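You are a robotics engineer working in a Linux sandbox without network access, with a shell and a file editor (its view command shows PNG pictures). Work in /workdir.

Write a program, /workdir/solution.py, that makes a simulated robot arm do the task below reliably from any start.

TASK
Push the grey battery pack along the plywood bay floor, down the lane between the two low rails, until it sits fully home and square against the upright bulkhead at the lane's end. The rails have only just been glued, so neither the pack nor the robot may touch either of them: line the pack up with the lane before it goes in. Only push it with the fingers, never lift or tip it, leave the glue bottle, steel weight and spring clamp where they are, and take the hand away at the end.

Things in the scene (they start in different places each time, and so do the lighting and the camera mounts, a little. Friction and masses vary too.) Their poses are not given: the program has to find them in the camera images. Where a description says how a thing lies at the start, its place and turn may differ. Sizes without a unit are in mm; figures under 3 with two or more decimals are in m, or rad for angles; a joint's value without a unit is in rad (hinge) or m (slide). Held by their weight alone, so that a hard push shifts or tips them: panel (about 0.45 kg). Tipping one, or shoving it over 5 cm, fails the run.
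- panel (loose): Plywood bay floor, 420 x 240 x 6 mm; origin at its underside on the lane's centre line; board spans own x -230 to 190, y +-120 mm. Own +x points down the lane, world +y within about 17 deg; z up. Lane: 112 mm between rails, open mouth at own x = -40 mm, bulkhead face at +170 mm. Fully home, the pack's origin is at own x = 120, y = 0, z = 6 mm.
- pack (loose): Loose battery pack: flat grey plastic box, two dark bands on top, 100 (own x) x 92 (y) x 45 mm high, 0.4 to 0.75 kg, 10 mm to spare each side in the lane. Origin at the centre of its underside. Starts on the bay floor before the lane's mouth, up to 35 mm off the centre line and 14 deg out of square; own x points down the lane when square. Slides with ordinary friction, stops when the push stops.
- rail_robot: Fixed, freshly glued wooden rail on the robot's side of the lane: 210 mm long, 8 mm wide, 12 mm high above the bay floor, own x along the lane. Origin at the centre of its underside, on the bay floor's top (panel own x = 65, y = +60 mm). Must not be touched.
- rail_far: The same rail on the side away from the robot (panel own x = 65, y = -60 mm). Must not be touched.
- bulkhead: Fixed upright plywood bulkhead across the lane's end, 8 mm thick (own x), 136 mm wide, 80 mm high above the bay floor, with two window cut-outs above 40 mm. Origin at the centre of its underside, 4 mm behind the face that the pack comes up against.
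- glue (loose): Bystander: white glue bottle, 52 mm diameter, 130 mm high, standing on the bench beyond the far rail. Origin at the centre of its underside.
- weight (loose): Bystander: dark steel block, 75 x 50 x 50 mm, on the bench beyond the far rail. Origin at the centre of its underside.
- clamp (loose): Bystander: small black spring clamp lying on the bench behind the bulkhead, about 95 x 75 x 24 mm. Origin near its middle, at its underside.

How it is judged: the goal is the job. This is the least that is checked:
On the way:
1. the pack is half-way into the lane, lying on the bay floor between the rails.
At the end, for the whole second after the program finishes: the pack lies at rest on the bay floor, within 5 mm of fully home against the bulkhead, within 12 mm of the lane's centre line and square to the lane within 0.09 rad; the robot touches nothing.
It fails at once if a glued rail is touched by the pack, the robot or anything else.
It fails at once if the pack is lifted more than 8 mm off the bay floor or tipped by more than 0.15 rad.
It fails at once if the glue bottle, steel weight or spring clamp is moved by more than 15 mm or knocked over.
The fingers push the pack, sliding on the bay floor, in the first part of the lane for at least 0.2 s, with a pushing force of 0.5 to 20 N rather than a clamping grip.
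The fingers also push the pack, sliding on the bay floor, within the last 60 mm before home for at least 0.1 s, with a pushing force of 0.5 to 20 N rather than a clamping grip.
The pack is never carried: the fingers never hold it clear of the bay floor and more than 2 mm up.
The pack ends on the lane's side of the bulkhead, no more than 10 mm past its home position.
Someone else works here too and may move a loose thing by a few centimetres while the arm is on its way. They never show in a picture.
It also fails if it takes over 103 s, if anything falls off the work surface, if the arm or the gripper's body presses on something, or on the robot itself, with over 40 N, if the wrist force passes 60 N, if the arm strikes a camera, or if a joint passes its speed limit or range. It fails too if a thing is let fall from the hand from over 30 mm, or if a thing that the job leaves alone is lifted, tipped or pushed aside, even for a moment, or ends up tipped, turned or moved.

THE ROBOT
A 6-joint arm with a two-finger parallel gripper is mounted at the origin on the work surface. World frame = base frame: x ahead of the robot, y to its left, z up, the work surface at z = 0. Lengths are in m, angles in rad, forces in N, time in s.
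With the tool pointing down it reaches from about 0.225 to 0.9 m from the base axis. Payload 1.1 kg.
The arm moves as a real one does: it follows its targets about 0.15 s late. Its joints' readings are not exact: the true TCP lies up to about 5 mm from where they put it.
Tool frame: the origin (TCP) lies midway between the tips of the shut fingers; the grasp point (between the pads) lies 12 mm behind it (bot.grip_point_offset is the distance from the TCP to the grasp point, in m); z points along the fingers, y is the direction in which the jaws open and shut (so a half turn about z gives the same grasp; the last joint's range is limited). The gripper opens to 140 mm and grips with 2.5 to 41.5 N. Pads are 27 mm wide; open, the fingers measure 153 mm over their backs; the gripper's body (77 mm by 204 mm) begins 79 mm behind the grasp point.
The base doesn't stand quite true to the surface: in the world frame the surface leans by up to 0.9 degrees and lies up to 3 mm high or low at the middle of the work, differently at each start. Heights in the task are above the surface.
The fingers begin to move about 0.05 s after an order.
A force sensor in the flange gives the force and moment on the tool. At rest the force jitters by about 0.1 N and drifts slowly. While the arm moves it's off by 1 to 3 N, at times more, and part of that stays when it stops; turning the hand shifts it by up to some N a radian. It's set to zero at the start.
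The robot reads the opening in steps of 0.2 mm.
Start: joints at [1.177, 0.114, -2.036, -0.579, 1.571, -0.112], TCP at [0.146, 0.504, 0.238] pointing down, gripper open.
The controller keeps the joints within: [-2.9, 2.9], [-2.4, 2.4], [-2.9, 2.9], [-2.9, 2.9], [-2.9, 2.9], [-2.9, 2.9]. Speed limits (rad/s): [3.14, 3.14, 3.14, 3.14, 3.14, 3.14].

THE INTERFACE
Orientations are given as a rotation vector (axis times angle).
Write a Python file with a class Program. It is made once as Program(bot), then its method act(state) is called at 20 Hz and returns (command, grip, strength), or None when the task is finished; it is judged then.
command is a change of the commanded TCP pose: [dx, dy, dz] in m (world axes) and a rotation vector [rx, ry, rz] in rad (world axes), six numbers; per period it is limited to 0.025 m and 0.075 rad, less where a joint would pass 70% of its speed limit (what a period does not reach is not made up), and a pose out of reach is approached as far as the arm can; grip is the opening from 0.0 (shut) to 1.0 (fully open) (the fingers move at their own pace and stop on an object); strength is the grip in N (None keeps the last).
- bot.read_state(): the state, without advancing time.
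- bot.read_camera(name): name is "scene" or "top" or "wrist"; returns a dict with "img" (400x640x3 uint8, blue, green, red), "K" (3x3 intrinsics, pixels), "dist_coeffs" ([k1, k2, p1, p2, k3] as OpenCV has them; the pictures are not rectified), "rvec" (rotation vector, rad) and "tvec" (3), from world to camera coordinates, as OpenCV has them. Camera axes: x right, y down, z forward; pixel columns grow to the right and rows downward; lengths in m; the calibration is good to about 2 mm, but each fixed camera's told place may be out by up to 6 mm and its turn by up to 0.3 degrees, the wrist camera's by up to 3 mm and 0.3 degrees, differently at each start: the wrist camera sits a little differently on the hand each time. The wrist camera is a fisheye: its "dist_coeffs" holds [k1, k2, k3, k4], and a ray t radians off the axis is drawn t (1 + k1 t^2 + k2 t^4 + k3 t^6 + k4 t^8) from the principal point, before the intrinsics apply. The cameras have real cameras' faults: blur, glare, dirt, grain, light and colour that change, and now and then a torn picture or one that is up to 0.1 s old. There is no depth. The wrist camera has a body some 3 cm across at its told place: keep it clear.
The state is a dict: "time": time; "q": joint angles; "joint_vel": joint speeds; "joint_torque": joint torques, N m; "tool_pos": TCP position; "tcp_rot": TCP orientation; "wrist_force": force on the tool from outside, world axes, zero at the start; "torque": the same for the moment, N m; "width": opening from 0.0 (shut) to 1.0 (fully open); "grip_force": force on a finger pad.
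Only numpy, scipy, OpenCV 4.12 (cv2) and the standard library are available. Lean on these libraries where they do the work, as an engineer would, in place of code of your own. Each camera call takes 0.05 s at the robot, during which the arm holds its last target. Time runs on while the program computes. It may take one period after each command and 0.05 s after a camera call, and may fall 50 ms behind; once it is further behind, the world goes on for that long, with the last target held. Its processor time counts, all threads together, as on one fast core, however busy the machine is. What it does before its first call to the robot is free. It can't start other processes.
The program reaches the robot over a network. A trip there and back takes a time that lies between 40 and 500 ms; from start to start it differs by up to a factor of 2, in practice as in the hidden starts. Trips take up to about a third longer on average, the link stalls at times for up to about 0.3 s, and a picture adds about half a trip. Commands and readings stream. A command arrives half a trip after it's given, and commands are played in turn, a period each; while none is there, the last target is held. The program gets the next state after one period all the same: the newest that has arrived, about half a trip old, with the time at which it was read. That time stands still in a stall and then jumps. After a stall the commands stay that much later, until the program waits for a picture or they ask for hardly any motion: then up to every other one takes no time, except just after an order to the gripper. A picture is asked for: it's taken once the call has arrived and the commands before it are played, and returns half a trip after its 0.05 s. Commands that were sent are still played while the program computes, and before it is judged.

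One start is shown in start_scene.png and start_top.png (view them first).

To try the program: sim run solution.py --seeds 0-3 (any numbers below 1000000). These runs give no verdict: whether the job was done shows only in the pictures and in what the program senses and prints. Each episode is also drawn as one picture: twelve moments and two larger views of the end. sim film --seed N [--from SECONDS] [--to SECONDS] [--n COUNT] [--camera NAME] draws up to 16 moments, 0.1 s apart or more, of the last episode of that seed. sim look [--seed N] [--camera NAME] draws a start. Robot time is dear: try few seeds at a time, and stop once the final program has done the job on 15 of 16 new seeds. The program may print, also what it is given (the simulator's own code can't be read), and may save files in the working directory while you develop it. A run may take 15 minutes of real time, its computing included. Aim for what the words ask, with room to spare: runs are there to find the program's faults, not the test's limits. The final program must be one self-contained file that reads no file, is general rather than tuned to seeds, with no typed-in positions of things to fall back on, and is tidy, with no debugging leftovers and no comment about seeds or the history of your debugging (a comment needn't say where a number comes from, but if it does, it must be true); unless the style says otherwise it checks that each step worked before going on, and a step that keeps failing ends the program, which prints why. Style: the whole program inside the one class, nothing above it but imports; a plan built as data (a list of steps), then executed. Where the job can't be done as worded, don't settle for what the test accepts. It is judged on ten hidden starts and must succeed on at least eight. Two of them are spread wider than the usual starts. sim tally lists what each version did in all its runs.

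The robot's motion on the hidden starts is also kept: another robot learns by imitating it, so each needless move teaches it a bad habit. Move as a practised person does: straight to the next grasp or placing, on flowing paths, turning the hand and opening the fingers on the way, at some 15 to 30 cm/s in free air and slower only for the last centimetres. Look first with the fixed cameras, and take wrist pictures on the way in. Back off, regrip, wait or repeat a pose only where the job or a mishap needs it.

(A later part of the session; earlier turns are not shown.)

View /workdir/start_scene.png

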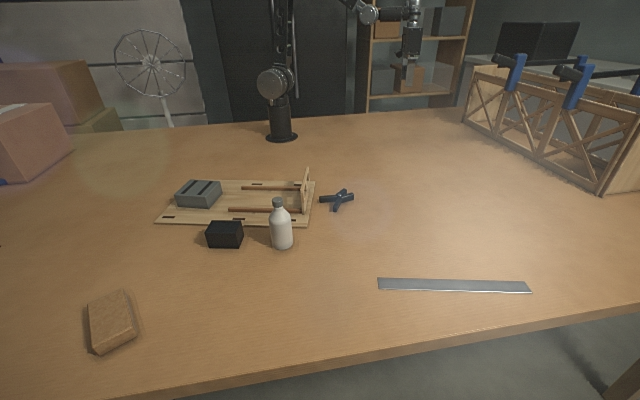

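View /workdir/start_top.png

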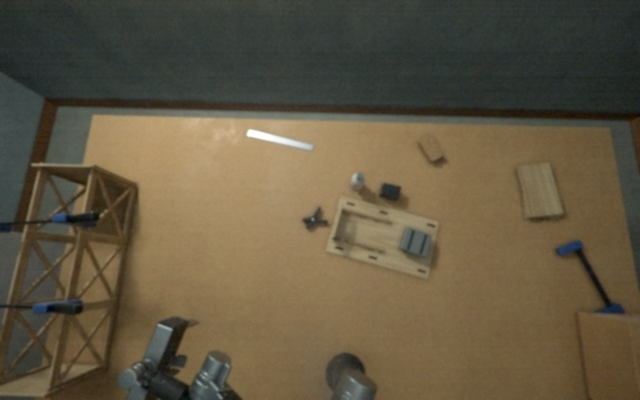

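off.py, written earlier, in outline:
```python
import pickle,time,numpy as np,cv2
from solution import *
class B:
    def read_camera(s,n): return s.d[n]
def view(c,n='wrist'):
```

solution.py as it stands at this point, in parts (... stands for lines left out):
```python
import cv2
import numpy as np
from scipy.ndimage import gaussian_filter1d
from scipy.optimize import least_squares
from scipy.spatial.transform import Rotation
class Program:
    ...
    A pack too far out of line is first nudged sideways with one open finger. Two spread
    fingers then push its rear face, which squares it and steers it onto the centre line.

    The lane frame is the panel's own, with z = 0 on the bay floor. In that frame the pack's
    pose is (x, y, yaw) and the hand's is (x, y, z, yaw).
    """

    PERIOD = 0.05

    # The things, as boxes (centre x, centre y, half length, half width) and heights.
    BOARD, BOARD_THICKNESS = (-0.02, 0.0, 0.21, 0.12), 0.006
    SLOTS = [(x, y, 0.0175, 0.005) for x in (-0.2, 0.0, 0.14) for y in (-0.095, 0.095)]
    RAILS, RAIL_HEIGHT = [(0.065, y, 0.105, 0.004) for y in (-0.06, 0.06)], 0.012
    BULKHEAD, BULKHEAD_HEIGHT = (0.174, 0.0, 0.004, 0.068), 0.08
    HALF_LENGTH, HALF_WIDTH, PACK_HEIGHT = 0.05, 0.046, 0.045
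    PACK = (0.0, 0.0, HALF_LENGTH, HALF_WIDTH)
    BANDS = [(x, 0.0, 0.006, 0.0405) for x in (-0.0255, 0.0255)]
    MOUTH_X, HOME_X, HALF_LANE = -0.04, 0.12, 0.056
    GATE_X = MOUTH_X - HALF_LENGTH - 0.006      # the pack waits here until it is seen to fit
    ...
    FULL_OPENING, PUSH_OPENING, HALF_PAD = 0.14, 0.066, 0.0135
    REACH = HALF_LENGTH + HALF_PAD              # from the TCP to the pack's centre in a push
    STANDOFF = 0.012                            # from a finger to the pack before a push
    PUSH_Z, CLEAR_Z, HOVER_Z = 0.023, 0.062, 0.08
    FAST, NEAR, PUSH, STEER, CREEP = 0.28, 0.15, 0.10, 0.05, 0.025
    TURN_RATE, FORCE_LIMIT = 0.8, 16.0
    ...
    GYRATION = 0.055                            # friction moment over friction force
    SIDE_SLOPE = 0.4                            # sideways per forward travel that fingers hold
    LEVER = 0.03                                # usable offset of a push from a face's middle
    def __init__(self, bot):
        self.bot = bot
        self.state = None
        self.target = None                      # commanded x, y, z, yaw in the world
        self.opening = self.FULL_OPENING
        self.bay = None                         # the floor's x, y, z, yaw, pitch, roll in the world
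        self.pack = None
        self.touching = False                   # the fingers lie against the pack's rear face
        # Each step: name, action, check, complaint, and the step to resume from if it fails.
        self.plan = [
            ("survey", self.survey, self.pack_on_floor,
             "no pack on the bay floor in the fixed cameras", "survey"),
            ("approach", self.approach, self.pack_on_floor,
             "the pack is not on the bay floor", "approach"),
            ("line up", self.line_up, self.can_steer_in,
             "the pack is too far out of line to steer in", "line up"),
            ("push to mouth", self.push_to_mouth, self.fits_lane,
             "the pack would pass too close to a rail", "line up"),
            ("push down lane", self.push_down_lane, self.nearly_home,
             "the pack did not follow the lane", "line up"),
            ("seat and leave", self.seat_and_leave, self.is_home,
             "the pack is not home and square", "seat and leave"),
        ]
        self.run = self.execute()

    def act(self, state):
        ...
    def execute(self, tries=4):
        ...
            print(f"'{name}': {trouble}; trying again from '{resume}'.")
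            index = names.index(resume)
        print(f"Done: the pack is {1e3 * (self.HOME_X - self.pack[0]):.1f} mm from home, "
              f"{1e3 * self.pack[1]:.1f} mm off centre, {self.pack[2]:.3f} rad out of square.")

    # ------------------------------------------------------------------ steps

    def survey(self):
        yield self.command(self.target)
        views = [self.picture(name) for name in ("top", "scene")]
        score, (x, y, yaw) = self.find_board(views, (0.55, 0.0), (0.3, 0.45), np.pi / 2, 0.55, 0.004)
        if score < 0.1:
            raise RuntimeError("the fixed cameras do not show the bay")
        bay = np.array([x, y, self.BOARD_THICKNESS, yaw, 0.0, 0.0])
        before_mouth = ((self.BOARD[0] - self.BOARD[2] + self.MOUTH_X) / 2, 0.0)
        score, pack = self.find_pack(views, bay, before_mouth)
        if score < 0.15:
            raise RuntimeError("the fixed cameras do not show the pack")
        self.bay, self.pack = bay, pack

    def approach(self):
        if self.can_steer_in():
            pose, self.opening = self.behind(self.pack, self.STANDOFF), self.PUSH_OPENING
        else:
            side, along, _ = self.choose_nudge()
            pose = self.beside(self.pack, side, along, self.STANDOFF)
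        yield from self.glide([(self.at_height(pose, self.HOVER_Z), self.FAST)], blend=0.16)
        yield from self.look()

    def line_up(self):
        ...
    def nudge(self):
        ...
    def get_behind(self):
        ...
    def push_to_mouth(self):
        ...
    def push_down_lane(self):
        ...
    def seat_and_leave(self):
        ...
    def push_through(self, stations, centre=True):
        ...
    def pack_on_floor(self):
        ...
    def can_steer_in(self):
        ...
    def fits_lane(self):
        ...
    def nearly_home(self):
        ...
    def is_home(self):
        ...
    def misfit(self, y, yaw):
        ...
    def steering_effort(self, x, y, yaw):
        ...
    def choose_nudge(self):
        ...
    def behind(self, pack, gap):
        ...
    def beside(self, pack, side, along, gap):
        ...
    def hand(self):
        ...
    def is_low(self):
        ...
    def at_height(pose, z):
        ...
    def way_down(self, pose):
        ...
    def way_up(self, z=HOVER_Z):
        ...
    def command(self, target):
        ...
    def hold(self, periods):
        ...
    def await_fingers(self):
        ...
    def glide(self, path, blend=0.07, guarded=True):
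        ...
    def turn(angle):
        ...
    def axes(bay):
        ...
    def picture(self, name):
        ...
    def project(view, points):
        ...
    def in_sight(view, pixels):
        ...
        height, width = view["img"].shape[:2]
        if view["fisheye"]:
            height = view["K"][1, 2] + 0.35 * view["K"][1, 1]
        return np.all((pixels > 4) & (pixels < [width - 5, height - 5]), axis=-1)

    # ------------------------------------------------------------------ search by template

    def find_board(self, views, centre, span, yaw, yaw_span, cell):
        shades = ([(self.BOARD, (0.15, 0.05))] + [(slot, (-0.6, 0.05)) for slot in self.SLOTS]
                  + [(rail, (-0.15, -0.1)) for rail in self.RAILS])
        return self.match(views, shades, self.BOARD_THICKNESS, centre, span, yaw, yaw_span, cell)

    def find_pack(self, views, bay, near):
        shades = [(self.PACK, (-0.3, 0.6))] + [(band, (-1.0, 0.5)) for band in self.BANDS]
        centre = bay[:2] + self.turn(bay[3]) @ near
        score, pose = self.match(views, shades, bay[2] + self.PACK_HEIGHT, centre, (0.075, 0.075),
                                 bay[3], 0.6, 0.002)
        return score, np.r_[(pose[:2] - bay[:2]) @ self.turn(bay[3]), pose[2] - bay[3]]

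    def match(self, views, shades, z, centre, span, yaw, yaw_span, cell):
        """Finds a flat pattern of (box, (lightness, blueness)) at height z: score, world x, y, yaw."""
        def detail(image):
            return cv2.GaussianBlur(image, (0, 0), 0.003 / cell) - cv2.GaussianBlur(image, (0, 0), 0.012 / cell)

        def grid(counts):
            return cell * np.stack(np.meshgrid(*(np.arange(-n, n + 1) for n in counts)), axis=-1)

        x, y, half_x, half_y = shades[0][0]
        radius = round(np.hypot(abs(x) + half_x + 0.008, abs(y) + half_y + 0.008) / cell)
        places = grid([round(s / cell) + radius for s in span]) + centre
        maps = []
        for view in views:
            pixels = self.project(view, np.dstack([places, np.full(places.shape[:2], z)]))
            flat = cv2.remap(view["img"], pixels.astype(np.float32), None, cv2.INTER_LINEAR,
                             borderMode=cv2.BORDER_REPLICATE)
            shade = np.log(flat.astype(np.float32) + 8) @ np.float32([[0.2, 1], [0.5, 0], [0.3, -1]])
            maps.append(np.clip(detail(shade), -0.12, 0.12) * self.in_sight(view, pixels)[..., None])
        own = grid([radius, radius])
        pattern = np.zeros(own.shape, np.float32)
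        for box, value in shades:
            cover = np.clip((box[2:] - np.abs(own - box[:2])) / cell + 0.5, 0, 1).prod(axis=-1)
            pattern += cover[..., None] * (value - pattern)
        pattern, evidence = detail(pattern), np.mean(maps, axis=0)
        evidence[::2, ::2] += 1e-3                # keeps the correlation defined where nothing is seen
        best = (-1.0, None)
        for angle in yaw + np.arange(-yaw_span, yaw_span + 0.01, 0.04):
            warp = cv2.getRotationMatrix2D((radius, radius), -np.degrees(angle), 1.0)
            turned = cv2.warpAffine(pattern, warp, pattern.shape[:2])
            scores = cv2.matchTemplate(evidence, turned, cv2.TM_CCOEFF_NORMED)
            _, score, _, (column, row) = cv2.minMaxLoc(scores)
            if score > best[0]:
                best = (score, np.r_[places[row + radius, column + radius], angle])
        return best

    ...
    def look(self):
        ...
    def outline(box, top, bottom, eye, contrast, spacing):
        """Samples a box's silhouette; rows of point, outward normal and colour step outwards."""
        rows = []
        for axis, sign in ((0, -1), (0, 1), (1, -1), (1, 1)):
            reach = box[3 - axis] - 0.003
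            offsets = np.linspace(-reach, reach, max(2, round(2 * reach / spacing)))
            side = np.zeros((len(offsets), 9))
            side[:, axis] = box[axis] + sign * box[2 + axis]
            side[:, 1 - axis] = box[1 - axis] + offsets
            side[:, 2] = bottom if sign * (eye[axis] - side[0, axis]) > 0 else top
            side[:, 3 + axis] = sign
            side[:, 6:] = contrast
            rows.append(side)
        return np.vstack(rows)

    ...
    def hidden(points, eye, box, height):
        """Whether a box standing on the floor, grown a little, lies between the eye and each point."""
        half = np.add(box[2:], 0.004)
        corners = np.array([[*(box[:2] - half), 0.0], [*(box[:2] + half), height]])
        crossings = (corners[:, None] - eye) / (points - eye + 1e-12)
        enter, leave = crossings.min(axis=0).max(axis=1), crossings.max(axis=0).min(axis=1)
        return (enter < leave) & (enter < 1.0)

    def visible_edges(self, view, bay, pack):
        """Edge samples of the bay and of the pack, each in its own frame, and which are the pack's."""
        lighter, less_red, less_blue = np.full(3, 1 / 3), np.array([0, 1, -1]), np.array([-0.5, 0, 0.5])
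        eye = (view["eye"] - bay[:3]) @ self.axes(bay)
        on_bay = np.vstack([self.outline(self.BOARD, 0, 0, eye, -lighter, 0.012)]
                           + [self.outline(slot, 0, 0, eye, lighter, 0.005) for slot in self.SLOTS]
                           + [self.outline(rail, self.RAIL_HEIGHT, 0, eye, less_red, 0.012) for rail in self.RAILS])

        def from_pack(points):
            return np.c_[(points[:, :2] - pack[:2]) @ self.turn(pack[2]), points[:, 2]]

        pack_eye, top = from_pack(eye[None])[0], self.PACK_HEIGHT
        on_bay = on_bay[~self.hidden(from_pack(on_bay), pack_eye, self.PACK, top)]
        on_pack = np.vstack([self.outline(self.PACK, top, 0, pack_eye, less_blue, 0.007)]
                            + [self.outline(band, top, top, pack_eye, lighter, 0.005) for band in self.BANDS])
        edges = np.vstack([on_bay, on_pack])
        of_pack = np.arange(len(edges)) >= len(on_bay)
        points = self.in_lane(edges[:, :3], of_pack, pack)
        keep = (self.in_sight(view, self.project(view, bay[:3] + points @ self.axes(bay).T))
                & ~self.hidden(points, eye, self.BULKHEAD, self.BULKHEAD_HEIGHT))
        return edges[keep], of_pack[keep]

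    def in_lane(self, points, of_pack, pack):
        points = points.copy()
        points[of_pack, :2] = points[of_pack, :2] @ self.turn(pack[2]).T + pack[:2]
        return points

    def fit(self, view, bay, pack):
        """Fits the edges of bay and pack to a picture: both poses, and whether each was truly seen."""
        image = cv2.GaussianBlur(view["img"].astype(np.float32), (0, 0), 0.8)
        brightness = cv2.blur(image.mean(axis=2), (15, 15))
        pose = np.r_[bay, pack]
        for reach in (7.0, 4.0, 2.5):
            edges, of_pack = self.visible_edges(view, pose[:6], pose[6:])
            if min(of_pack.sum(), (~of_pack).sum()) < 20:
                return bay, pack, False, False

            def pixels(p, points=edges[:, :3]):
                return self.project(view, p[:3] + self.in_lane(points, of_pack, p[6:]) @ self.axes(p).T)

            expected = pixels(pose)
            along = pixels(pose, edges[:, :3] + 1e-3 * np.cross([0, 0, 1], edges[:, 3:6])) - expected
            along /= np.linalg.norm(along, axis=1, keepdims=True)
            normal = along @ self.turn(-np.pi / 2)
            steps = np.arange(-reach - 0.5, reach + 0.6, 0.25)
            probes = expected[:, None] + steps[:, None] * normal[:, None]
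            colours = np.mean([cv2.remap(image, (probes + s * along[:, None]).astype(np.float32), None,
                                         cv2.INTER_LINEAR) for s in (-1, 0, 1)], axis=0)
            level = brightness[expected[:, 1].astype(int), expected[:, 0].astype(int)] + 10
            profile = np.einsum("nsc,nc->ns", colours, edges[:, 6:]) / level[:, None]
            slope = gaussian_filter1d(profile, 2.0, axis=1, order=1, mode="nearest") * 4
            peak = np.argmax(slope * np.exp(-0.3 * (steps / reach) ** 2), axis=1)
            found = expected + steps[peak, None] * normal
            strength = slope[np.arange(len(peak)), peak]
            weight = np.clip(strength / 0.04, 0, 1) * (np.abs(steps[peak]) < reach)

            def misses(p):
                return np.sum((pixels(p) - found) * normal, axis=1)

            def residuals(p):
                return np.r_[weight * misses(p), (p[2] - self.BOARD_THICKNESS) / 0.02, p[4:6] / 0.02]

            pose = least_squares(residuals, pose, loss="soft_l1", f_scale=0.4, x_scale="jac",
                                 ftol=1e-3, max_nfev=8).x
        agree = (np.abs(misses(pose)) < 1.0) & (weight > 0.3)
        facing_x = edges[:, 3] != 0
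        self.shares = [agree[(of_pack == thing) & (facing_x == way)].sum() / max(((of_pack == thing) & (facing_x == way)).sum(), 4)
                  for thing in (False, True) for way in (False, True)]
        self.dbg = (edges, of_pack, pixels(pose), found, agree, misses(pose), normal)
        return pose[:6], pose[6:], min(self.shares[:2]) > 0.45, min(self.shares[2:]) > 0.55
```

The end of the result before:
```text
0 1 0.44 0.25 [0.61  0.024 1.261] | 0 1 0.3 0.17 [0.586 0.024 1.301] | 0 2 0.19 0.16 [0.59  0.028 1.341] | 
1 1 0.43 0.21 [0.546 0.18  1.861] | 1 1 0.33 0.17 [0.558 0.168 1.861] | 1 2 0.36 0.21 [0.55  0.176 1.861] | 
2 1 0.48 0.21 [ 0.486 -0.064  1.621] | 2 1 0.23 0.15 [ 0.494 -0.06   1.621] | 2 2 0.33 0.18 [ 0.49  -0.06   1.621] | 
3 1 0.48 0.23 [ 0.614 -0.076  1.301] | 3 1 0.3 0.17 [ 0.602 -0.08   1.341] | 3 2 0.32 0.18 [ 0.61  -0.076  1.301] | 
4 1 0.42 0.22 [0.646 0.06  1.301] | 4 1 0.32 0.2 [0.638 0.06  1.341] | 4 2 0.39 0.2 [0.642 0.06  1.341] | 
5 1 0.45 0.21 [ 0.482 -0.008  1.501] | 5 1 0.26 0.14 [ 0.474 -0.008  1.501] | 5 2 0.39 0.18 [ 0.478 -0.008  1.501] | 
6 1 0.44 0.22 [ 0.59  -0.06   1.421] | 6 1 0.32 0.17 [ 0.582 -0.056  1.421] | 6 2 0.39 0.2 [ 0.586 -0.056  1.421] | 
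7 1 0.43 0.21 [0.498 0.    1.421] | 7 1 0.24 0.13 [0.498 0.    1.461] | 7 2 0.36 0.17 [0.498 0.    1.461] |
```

```bash
cd /workdir; python3 - <<'E'
s=open('solution.py').read()
a=s.index("    def survey(self):");b=s.index("    def approach(self):")
s=s[:a]+'''    def survey(self):
        yield from self.hold(1)
        for name, least_score in (("top", 0.3), ("scene", 0.2)):
            view = self.picture(name)
            bay_score, (x, y, yaw) = self.find_board(view, *self.WORKSPACE, np.pi / 2, 0.55, 0.004)
            bay = np.array([x, y, self.BOARD_THICKNESS, yaw, 0.0, 0.0])
            before_mouth = ((self.BOARD[0] - self.BOARD[2] + self.MOUTH_X) / 2, 0.0)
            pack_score, pack = self.find_pack(view, bay, before_mouth)
            if min(bay_score, pack_score) > least_score:
                self.bay, self.pack = bay, pack
                return
        raise RuntimeError("the fixed cameras do not show the bay and the pack")

'''+s[b:]
s=s.replace("    PERIOD = 0.05\n","    PERIOD = 0.05\n    WORKSPACE = (0.55, 0.0), (0.3, 0.45)        # middle and half extent of the bench searched\n")
s=s.replace("(self, views,","(self, view,").replace("self.match(views,","self.match(view,").replace("([view],","(view,")
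a=s.index("        maps = []");b=s.index("        own = grid(")
s=s[:a]+'''        pixels = self.project(view, np.dstack([places, np.full(places.shape[:2], z)]))
        flat = cv2.remap(view["img"], pixels.astype(np.float32), None, cv2.INTER_LINEAR,
                         borderMode=cv2.BORDER_REPLICATE)
        shade = np.log(flat.astype(np.float32) + 8) @ np.float32([[0.2, 1], [0.5, 0], [0.3, -1]])
        evidence = np.clip(detail(shade), -0.12, 0.12) * self.in_sight(view, pixels)[..., None]
'''+s[b:]
s=s.replace("        pattern, evidence = detail(pattern), np.mean(maps, axis=0)\n        evidence[::2, ::2] += 1e-3                # keeps the correlation defined where nothing is seen\n","        pattern = detail(pattern)\n")
s=s.replace("        own = grid(","        evidence[::2, ::2] += 1e-3              # keeps the correlation defined where nothing is seen\n        own = grid(")
s=s.replace("max(2, round(2 * reach / spacing))","max(4, round(2 * reach / spacing))")
s=s.replace('loss="soft_l1", f_scale=0.4,','loss="soft_l1", f_scale=0.03 * reach ** 2 + 0.2,').replace("ftol=1e-3, max_nfev=8","ftol=3e-4, max_nfev=10")
s=s.replace('''"the pack is not on the bay floor", "approach")''','''"the pack is not on the bay floor", "survey")''')
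open('solution.py','w').write(s)
E
cat > tail.py <<'E'

Base=Program
import pickle,glob,time
np.set_printoptions(precision=1,suppress=True,linewidth=170)
class Program(Base):
    def __init__(s,bot):
        super().__init__(bot); s.log=[]; s.pics=[]
    def picture(s,n):
        v=super().picture(n); s.pics.append((n,v,None if s.bay is None else (s.bay.copy(),s.pack.copy()),s.state['time'])); return v
    def fit(s,v,b,p):
        r=super().fit(v,b,p)
        if not(r[2] and r[3]): print('   weak fit',100*np.array(s.shares))
        return r
    def survey(s):
        yield from super().survey(); print('survey',s.bay*1e3,s.pack*1e3)
    def nudge(s):
        a=s.choose_nudge(); print('  nudge',a[0],round(a[1]*1e3),a[2]*1e3)
        yield from super().nudge()
    def look(s):
        yield from super().look()
        print(f"t={s.state['time']:.1f}",'bay',s.bay*1e3,'pack',s.pack*1e3,'hand-pack',((s.hand()[:2]-s.pack[:2])*1e3),'z %.1f'%(s.hand()[2]*1e3),'q',(100*np.array(s.shares)).astype(int),'eff %.2f'%s.steering_effort(*s.pack) if s.pack[0]<-.1 else '','F',s.state['wrist_force'])
    def act(s,st):
        r=super().act(st); s.log.append((st,s.target.copy()))
        if r is None:
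            k=len(glob.glob('d/run*'));print('saved',k)
            pickle.dump((s.pics,s.log),open(f'd/run{k}.pkl','wb'))
        return r
E
cat solution.py tail.py > dev.py; sim run dev.py --seeds 0-2
```

```text
seed 0: ran (15.21 s, 0.28 s of it while the program computed)
  peaks (forces smoothed over 0.04 s; joint_speed as a share of its limit): {'wrist_N': 3.82, 'joint_speed': 0.23}
  printed:
    survey [ 610.    24.     6.  1260.8    0.     0. ] [-129.6   29.   160. ]
    t=4.0 bay [ 599.7   21.7    6.9 1290.3  -10.4   15.8] pack [-127.9   29.1  116.6] hand-pack [ 22.5 -14. ] z 79.9 q [85 92 67 86] eff 2.28 F [-1.8  0.8 -0.2]
      nudge 1.0 12 [-126.2   -0.4   -0.4]
       weak fit [81.  80.9 54.8 84.5]
       weak fit [81.  80.9 54.8 84.5]
    t=7.4 bay [ 599.2   22.3    7.7 1291.1  -10.7   16.1] pack [-123.9   -2.1    4.9] hand-pack [-78.3   1.3] z 22.3 q [83 94 59 84] eff 0.19 F [-0.4  0.6 -0.7]
    t=8.9 bay [ 599.5   22.     7.4 1289.6   -9.4   13.6] pack [-97.5  -0.8   3.2] hand-pack [-61.8   0.8] z 23.2 q [78 90 61 84]  F [-0.8 -1.3  0.1]
    t=11.6 bay [ 601.5   20.2    7.5 1291.9   -1.8   14.7] pack [110.6   3.3   0.5] hand-pack [-61.4  -0. ] z 23.3 q [80 96 76 97]  F [-1.  -0.9 -0.7]
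    t=13.9 bay [ 600.9   21.6    7.3 1289.2   -1.1   12.3] pack [119.8   2.8   2.1] hand-pack [-75.4  -0.5] z 100.2 q [ 76  84  95 100]  F [-0.2  0.  -0.7]
    Done: the pack is 0.2 mm from home, 2.8 mm off centre, 0.002 rad out of square.
    saved 2
seed 1: ran (13.05 s, 0.19 s of it while the program computed)
  peaks (forces smoothed over 0.04 s; joint_speed as a share of its limit): {'wrist_N': 8.51, 'joint_speed': 0.26}
  printed:
    survey [ 546.   180.     6.  1860.8    0.     0. ] [-140.    -2.7  -80. ]
    t=4.0 bay [ 545.8  169.5    5.8 1850.4   -7.3   17.9] pack [-139.6   -5.7  -45.5] hand-pack [-65.    5.1] z 81.8 q [ 99  97 100 100] eff 0.32 F [0.6 2.4 0. ]
    t=5.1 bay [ 546.1  169.4    6.1 1850.1   -8.8   18.9] pack [-139.3   -5.7  -45.2] hand-pack [-75.5   3.7] z 23.0 q [ 99  90  97 100] eff 0.33 F [1.7 1.9 0.8]
    t=6.9 bay [ 546.6  169.5    5.7 1850.8   -6.9   19.6] pack [-97.2  -0.4   1.3] hand-pack [-62.3   1. ] z 23.0 q [ 94  84 100  96]  F [ 2.2  0.4 -1.3]
    t=9.6 bay [ 548.   168.5    5.2 1849.3    2.4   10. ] pack [110.5   0.9   0.9] hand-pack [-61.7   1. ] z 24.0 q [ 83 100 100  98]  F [ 1.6 -1.3  1.9]
    t=11.7 bay [ 547.9  168.8    5.1 1850.2    1.    11.1] pack [119.9   1.6  -1.2] hand-pack [-74.7   0.4] z 100.0 q [ 88  81 100 100]  F [ 1.4  1.7 -0.9]
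    Done: the pack is 0.1 mm from home, 1.6 mm off centre, -0.001 rad out of square.
    saved 0
seed 2: ran (15.73 s, 0.18 s of it while the program computed)
  peaks (forces smoothed over 0.04 s; joint_speed as a share of its limit): {'wrist_N': 4.7, 'joint_speed': 0.22}
  printed:
    survey [ 646.    60.     6.  1300.8    0.     0. ] [-137.3   16.  -200. ]
    t=4.3 bay [ 633.1   55.1    3.1 1332.6  -13.8    4. ] pack [-132.7   15.5 -224.2] hand-pack [-68.6  11.2] z 85.6 q [ 73  88  90 100] eff 1.05 F [ 0.  -0.5  0.5]
      nudge 1.0 -22 [-141.1   -0.2   -3.8]
    t=7.3 bay [ 633.7   55.3    3.7 1333.4  -15.9    6.8] pack [-139.4   -0.9   17.8] hand-pack [-77.5   1.9] z 22.8 q [ 96  79 100  98] eff 0.05 F [-0.3  0.1  0.1]
    t=9.3 bay [ 634.    54.8    3.3 1332.7  -13.2    4.9] pack [-97.8  -0.2   0.3] hand-pack [-61.4   0.3] z 22.9 q [73 83 97 95]  F [-0.2 -2.9  0.5]
    t=12.1 bay [ 635.2   53.4    3.4 1332.9   -5.2    3.4] pack [110.4   1.8  -5.5] hand-pack [-60.9   0. ] z 23.3 q [ 72 100  78  95]  F [-0.2 -2.  -0.7]
    t=14.4 bay [ 635.5   54.6    4.  1331.6    3.9    5.2] pack [119.3   1.8  -3.3] hand-pack [-75.3   0.4] z 99.8 q [ 83  72  92 100]  F [ 0.4  0.1 -0.5]
    Done: the pack is 0.7 mm from home, 1.8 mm off centre, -0.003 rad out of square.
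    saved 1
seed 0 drawn, picture: /workdir/pics/film_12_0.png
seed 1 drawn, picture: /workdir/pics/film_12_1.png
seed 2 drawn, picture: /workdir/pics/film_12_2.png
3 run
```

View /workdir/pics/film_12_0.png

```bash
cd /workdir; cat > rv.py <<'E'
from off import *
import sys
rows=[]
for k in sys.argv[1:]:
    pics,log=pickle.load(open(f'd/run{k}.pkl','rb'));ims=[]
    for n,v,pr,t in pics:
        if n!='wrist':continue
        b.d={'wrist':v};b.read_state=lambda:None;P.bay,P.pack=pr;P.target=np.zeros(4)
        try: list(P.look())
        except RuntimeError as e: print(e)
        print(k,P.bay*1e3,P.pack*1e3,np.array(P.shares));ims.append(draw(v,2))
    rows.append(np.hstack((ims+[0*ims[0]]*4)[:4]))
cv2.imwrite('d/a.png',np.vstack(rows))
E
python3 rv.py 2 0 1
python3 -c "import matplotlib; print('mpl')"
python3 - <<'E'
import pickle,numpy as np
np.set_printoptions(precision=1,suppress=True,linewidth=170)
pics,log=pickle.load(open('/workdir/d/run0.pkl','rb'))
for st,t in log[70::2]: print('%.2f'%st['time'],t[:3]*1e3,(st['tool_pos']-t[:3])*1e3,st['wrist_force'],'%.1f %.2f'%(st['grip_force'],st['width']))
E
```

View /workdir/d/a.png

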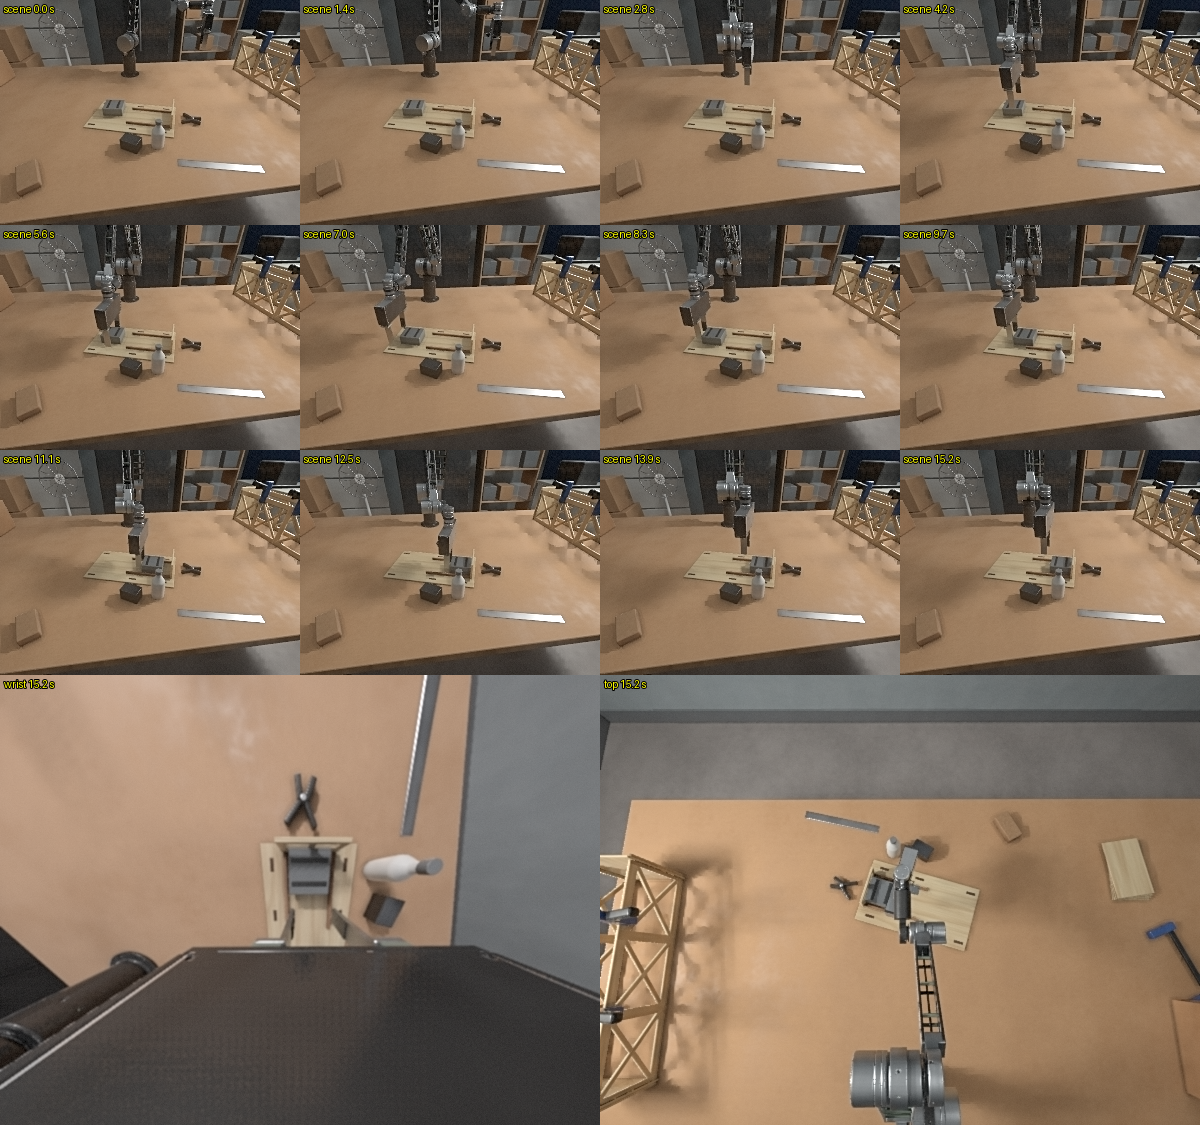

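```text
2 [ 599.73    21.655    6.944 1290.311  -10.366   15.759] [-127.864   29.083  116.632] [0.853 0.927 0.675 0.861]
the wrist camera does not show the bay and the pack clearly
2 [ 599.73    21.655    6.944 1290.311  -10.366   15.759] [-126.15    -0.367   -0.393] [0.81  0.809 0.548 0.845]
2 [ 599.243   22.342    7.739 1291.14   -10.653   16.062] [-123.872   -2.128    4.928] [0.838 0.941 0.595 0.845]
2 [ 599.469   21.966    7.364 1289.579   -9.401   13.631] [-97.464  -0.798   3.166] [0.786 0.9   0.619 0.845]
2 [ 601.543   20.184    7.514 1291.895   -1.795   14.661] [110.575   3.334   0.532] [0.81  0.962 0.762 0.976]
2 [ 600.934   21.576    7.327 1289.229   -1.146   12.272] [119.805   2.758   2.09 ] [0.765 0.841 0.95  1.   ]
0 [ 545.761  169.501    5.765 1850.406   -7.312   17.912] [-139.618   -5.664  -45.497] [0.995 0.976 1.    1.   ]
0 [ 546.116  169.419    6.076 1850.088   -8.764   18.86 ] [-139.348   -5.683  -45.25 ] [0.993 0.906 0.976 1.   ]
0 [ 546.594  169.454    5.743 1850.78    -6.879   19.63 ] [-97.179  -0.43    1.284] [0.949 0.84  1.    0.964]
0 [ 548.029  168.54     5.18  1849.329    2.429   10.012] [110.497   0.936   0.866] [0.833 1.    1.    0.988]
0 [ 547.915  168.777    5.122 1850.239    1.02    11.099] [119.916   1.585  -1.173] [0.89  0.818 1.    1.   ]
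1 [ 633.072   55.096    3.09  1332.65   -13.756    4.047] [-132.666   15.454 -224.199] [0.734 0.887 0.905 1.   ]
1 [ 633.738   55.267    3.724 1333.427  -15.939    6.788] [-139.351   -0.936   17.824] [0.967 0.797 1.    0.988]
1 [ 633.95    54.82     3.337 1332.665  -13.17     4.911] [-97.785  -0.159   0.348] [0.733 0.837 0.976 0.952]
1 [ 635.198   53.367    3.361 1332.942   -5.184    3.398] [110.4     1.848  -5.516] [0.724 1.    0.786 0.952]
1 [ 635.526   54.569    4.004 1331.575    3.867    5.204] [119.276   1.777  -3.317] [0.831 0.727 0.925 1.   ]
4.03 [604.6 -27.8  84.8] [-0.3  1.2  1.7] [0.6 2.2 0. ] 0.0 0.47
4.12 [605.9 -30.8  78.3] [-1.6  4.2  8.2] [ 0.6  2.3 -0.3] 0.0 0.47
4.23 [607.7 -35.   66.9] [-3.3  8.1 19. ] [0.9 2.  0.1] 0.0 0.47
4.33 [608.2 -36.6  56.1] [-3.   8.2 27.1] [0.4 2.2 1. ] 0.0 0.47
4.43 [608.1 -36.7  46.1] [-1.2  4.9 29.6] [1.3 1.4 0.8] 0.0 0.47
4.53 [607.9 -36.6  36.4] [-0.1  1.8 28.1] [1.4 1.9 0.2] 0.0 0.47
4.63 [607.7 -36.6  29.4] [ 1.   0.3 24.7] [2.3 1.7 0.5] 0.0 0.47
4.72 [607.7 -36.6  27.3] [ 0.9  0.  17.7] [1.5 1.8 0.5] 0.0 0.47
4.83 [607.7 -36.6  27.1] [0.3 0.1 8.1] [1.4 1.9 0.7] 0.0 0.47
4.92 [607.7 -36.5  27.1] [-0.2  0.1  2.6] [ 0.9  1.6 -0.4] 0.0 0.47
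5.22 [607.4 -35.3  27.2] [ 0.7 -1.2  0.8] [1.4 1.9 0.8] 0.0 0.47
5.33 [606.6 -31.6  27.2] [ 1.5 -4.9  0.7] [1.3 2.2 0.6] 0.0 0.47
5.43 [605.5 -26.9  27.2] [ 2.3 -9.6  0.4] [1.5 1.5 0.8] 0.0 0.47
5.53 [604.2 -22.1  27.3] [  3.1 -13.2  -0. ] [1.7 1.4 0.9] 0.0 0.47
5.63 [602.5 -17.3  27.3] [  3.6 -13.7  -0.8] [1.4 1.6 0.3] 0.0 0.47
5.72 [600.8 -12.6  27.4] [  4.2 -13.9  -0.9] [1.2 1.5 0. ] 0.0 0.47
5.83 [599.1  -7.9  27.4] [  4.4 -13.7  -0.6] [ 2.2 -0.2 -1.3] 0.8 0.47
5.93 [597.5  -3.2  27.5] [  4.5 -13.6  -0.5] [ 1.8  0.3 -1.5] 0.8 0.47
6.03 [595.8   1.5  27.5] [  4.6 -13.4  -0.3] [ 2.  -0.6 -0.6] 0.8 0.47
6.13 [594.1   6.2  27.6] [  4.7 -13.2  -0.1] [ 2.1  0.5 -1.8] 0.8 0.47
6.22 [592.4  10.8  27.6] [  4.9 -13.4  -0.1] [ 1.7  0.8 -1.2] 0.8 0.47
6.33 [591.1  14.5  27.7] [  4.4 -11.9  -0. ] [ 1.4  0.5 -1.9] 0.7 0.47
6.43 [590.6  15.9  27.7] [ 3.2 -8.6  0. ] [ 2.5  1.1 -1.3] 0.7 0.47
6.53 [590.6  16.   27.7] [ 1.7 -4.4  0.1] [ 2.3  0.5 -1.5] 0.7 0.47
6.62 [590.6  16.   27.7] [ 0.7 -1.5  0.1] [ 2.5  0.7 -1.2] 0.7 0.47
6.92 [590.3  16.9  27.7] [ 0.4 -0.8  0.1] [ 2.3  0.4 -1.2] 0.8 0.47
7.03 [588.9  21.7  27.7] [ 1.8 -5.6  0.1] [ 2.1  0.5 -1.1] 0.7 0.47
7.12 [586.2  30.4  27.8] [  4.4 -14.1   0.1] [ 1.9 -0.  -0.7] 0.8 0.47
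7.22 [583.4  40.   27.9] [  6.6 -21.6  -0. ] [ 2.  -1.2 -1.6] 0.9 0.47
7.33 [580.5  49.6  27.9] [  7.7 -25.4  -0.1] [ 1.6 -0.9 -1. ] 0.9 0.47
7.42 [577.8  59.2  28. ] [  7.9 -26.3  -0.1] [ 1.3 -0.3 -1.5] 0.8 0.47
7.53 [575.   68.8  28.1] [  7.7 -26.3  -0.1] [ 1.1 -0.3 -1.5] 0.7 0.47
7.62 [572.2  78.4  28.1] [  7.7 -26.3  -0.1] [ 1.9 -0.1 -1.9] 0.8 0.47
7.72 [569.5  88.   28.2] [  7.8 -26.4  -0.1] [ 2.4 -0.2 -1. ] 0.7 0.47
7.83 [566.7  97.6  28.3] [  7.8 -26.5  -0.1] [ 1.2  0.9 -0.7] 0.7 0.47
7.92 [563.9 107.2  28.3] [  7.8 -26.6  -0.1] [ 1.4 -0.6 -1.1] 0.8 0.47
8.03 [561.2 116.8  28.4] [  7.8 -26.6  -0.1] [ 1.5  0.8 -1.4] 0.8 0.47
8.12 [558.4 126.4  28.5] [  7.8 -26.7  -0.1] [ 2.6  0.1 -1.5] 0.7 0.47
8.22 [555.6 136.1  28.5] [  7.9 -26.7  -0.1] [ 1.6  0.6 -1.8] 0.8 0.47
8.32 [552.9 145.7  28.6] [  8.1 -27.5  -0.1] [ 1.6 -0.4 -1.6] 0.8 0.47
8.43 [550.1 155.3  28.7] [  7.8 -26.7  -0.1] [ 1.5 -0.1 -1.7] 0.8 0.47
8.53 [547.4 164.9  28.7] [  7.9 -26.7  -0.1] [ 1.6  0.4 -2. ] 0.8 0.47
8.62 [544.6 174.5  28.8] [  7.8 -26.7  -0.1] [ 2.   0.8 -1.2] 0.7 0.47
8.72 [541.8 184.1  28.9] [  8.1 -27.5  -0.1] [ 1.5  0.2 -1.9] 0.8 0.47
8.82 [539.1 193.7  29. ] [  7.8 -26.7  -0.1] [ 1.6 -0.8 -1.3] 0.8 0.47
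8.93 [536.3 203.2  29. ] [  7.5 -26.7  -0.1] [ 1.5  0.1 -1.4] 0.8 0.47
9.02 [534.1 211.1  29.1] [  7.1 -25.8  -0.1] [ 1.8 -0.9 -2.1] 0.8 0.47
9.12 [533.1 214.6  29.1] [  5.3 -18.8   0.3] [ 1.1  0.  -0.8] 0.7 0.47
9.22 [532.9 215.   29.1] [  3.2 -10.2   0.8] [ 2.5  0.9 -1. ] 0.7 0.47
9.32 [532.9 215.   29.1] [ 1.5 -3.6  0.8] [ 1.3  0.9 -0.2] 0.7 0.47
9.62 [532.9 215.2  29.1] [ 0.7 -0.3  0.7] [ 1.5 -1.   2.4] 1.2 0.47
9.71 [532.5 216.4  29.1] [ 1.1 -1.5  0.7] [ 1.8 -0.9  2.5] 1.2 0.47
9.82 [531.9 218.6  29.1] [ 1.7 -3.6  0.6] [ 1.6 -1.4  3. ] 1.4 0.47
9.91 [531.2 221.   29.1] [ 2.3 -5.5  0.6] [ 1.6 -1.5  2.6] 1.4 0.47
10.02 [530.6 223.3  29.1] [ 2.5 -6.2  0.6] [ 2.1 -1.2  2.5] 1.4 0.47
10.11 [530.2 224.7  29.1] [ 2.3 -5.6  0.6] [ 2.3 -1.2  3.3] 1.4 0.47
10.21 [530.1 225.1  29.1] [ 1.5 -3.6  0.4] [ 3.1 -1.3  2.8] 1.4 0.47
10.31 [530.  225.1  29.1] [ 0.8 -1.7  0.2] [ 2.6 -3.3  3.7] 2.7 0.47
10.42 [530.  225.1  29.1] [ 0.7 -1.7  0.3] [ 2.3 -5.9  5. ] 3.7 0.47
10.51 [530.3 224.3  29.1] [ 0.4 -0.6  0.3] [ 3.4 -4.1  3.7] 3.0 0.47
10.62 [531.6 219.8  29.6] [-0.9  4.  -0.3] [ 2.9 -4.2  4.1] 3.1 0.47
10.72 [533.3 213.9  34.1] [-2.6  9.9 -4.7] [ 2.6 -4.5  4. ] 3.1 0.47
10.81 [534.  211.9  45.8] [ -3.3  11.9 -16.6] [ 2.  -0.2  2.2] 1.1 0.47
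10.92 [534.2 211.8  60.6] [ -3.5   8.6 -31. ] [ 1.6  2.6 -0.8] 0.0 0.47
11.02 [534.3 211.9  75.6] [ -2.7   3.8 -39.7] [ 1.6  2.1 -0.8] 0.0 0.47
11.12 [534.5 212.   90.3] [ -2.3   1.3 -42.1] [ 1.5  1.6 -0.6] 0.0 0.47
11.21 [534.6 212.  101.3] [ -1.6   0.8 -39.4] [ 1.2  1.4 -0.1] 0.0 0.47
11.32 [534.6 212.1 104.8] [ -1.2   0.8 -26.6] [1.5 3.7 0.2] 0.0 0.47
11.42 [534.6 212.1 105.1] [ -0.8   0.9 -13. ] [ 1.9  1.9 -0.7] 0.0 0.47
11.51 [534.6 212.1 105.1] [-0.2  1.  -4.2] [ 1.9  1.5 -0.2] 0.0 0.47
Traceback (most recent call last):
  File "<string>", line 1, in <module>
    import matplotlib; print('mpl')
    ^^^^^^^^^^^^^^^^^
ModuleNotFoundError: No module named 'matplotlib'
```

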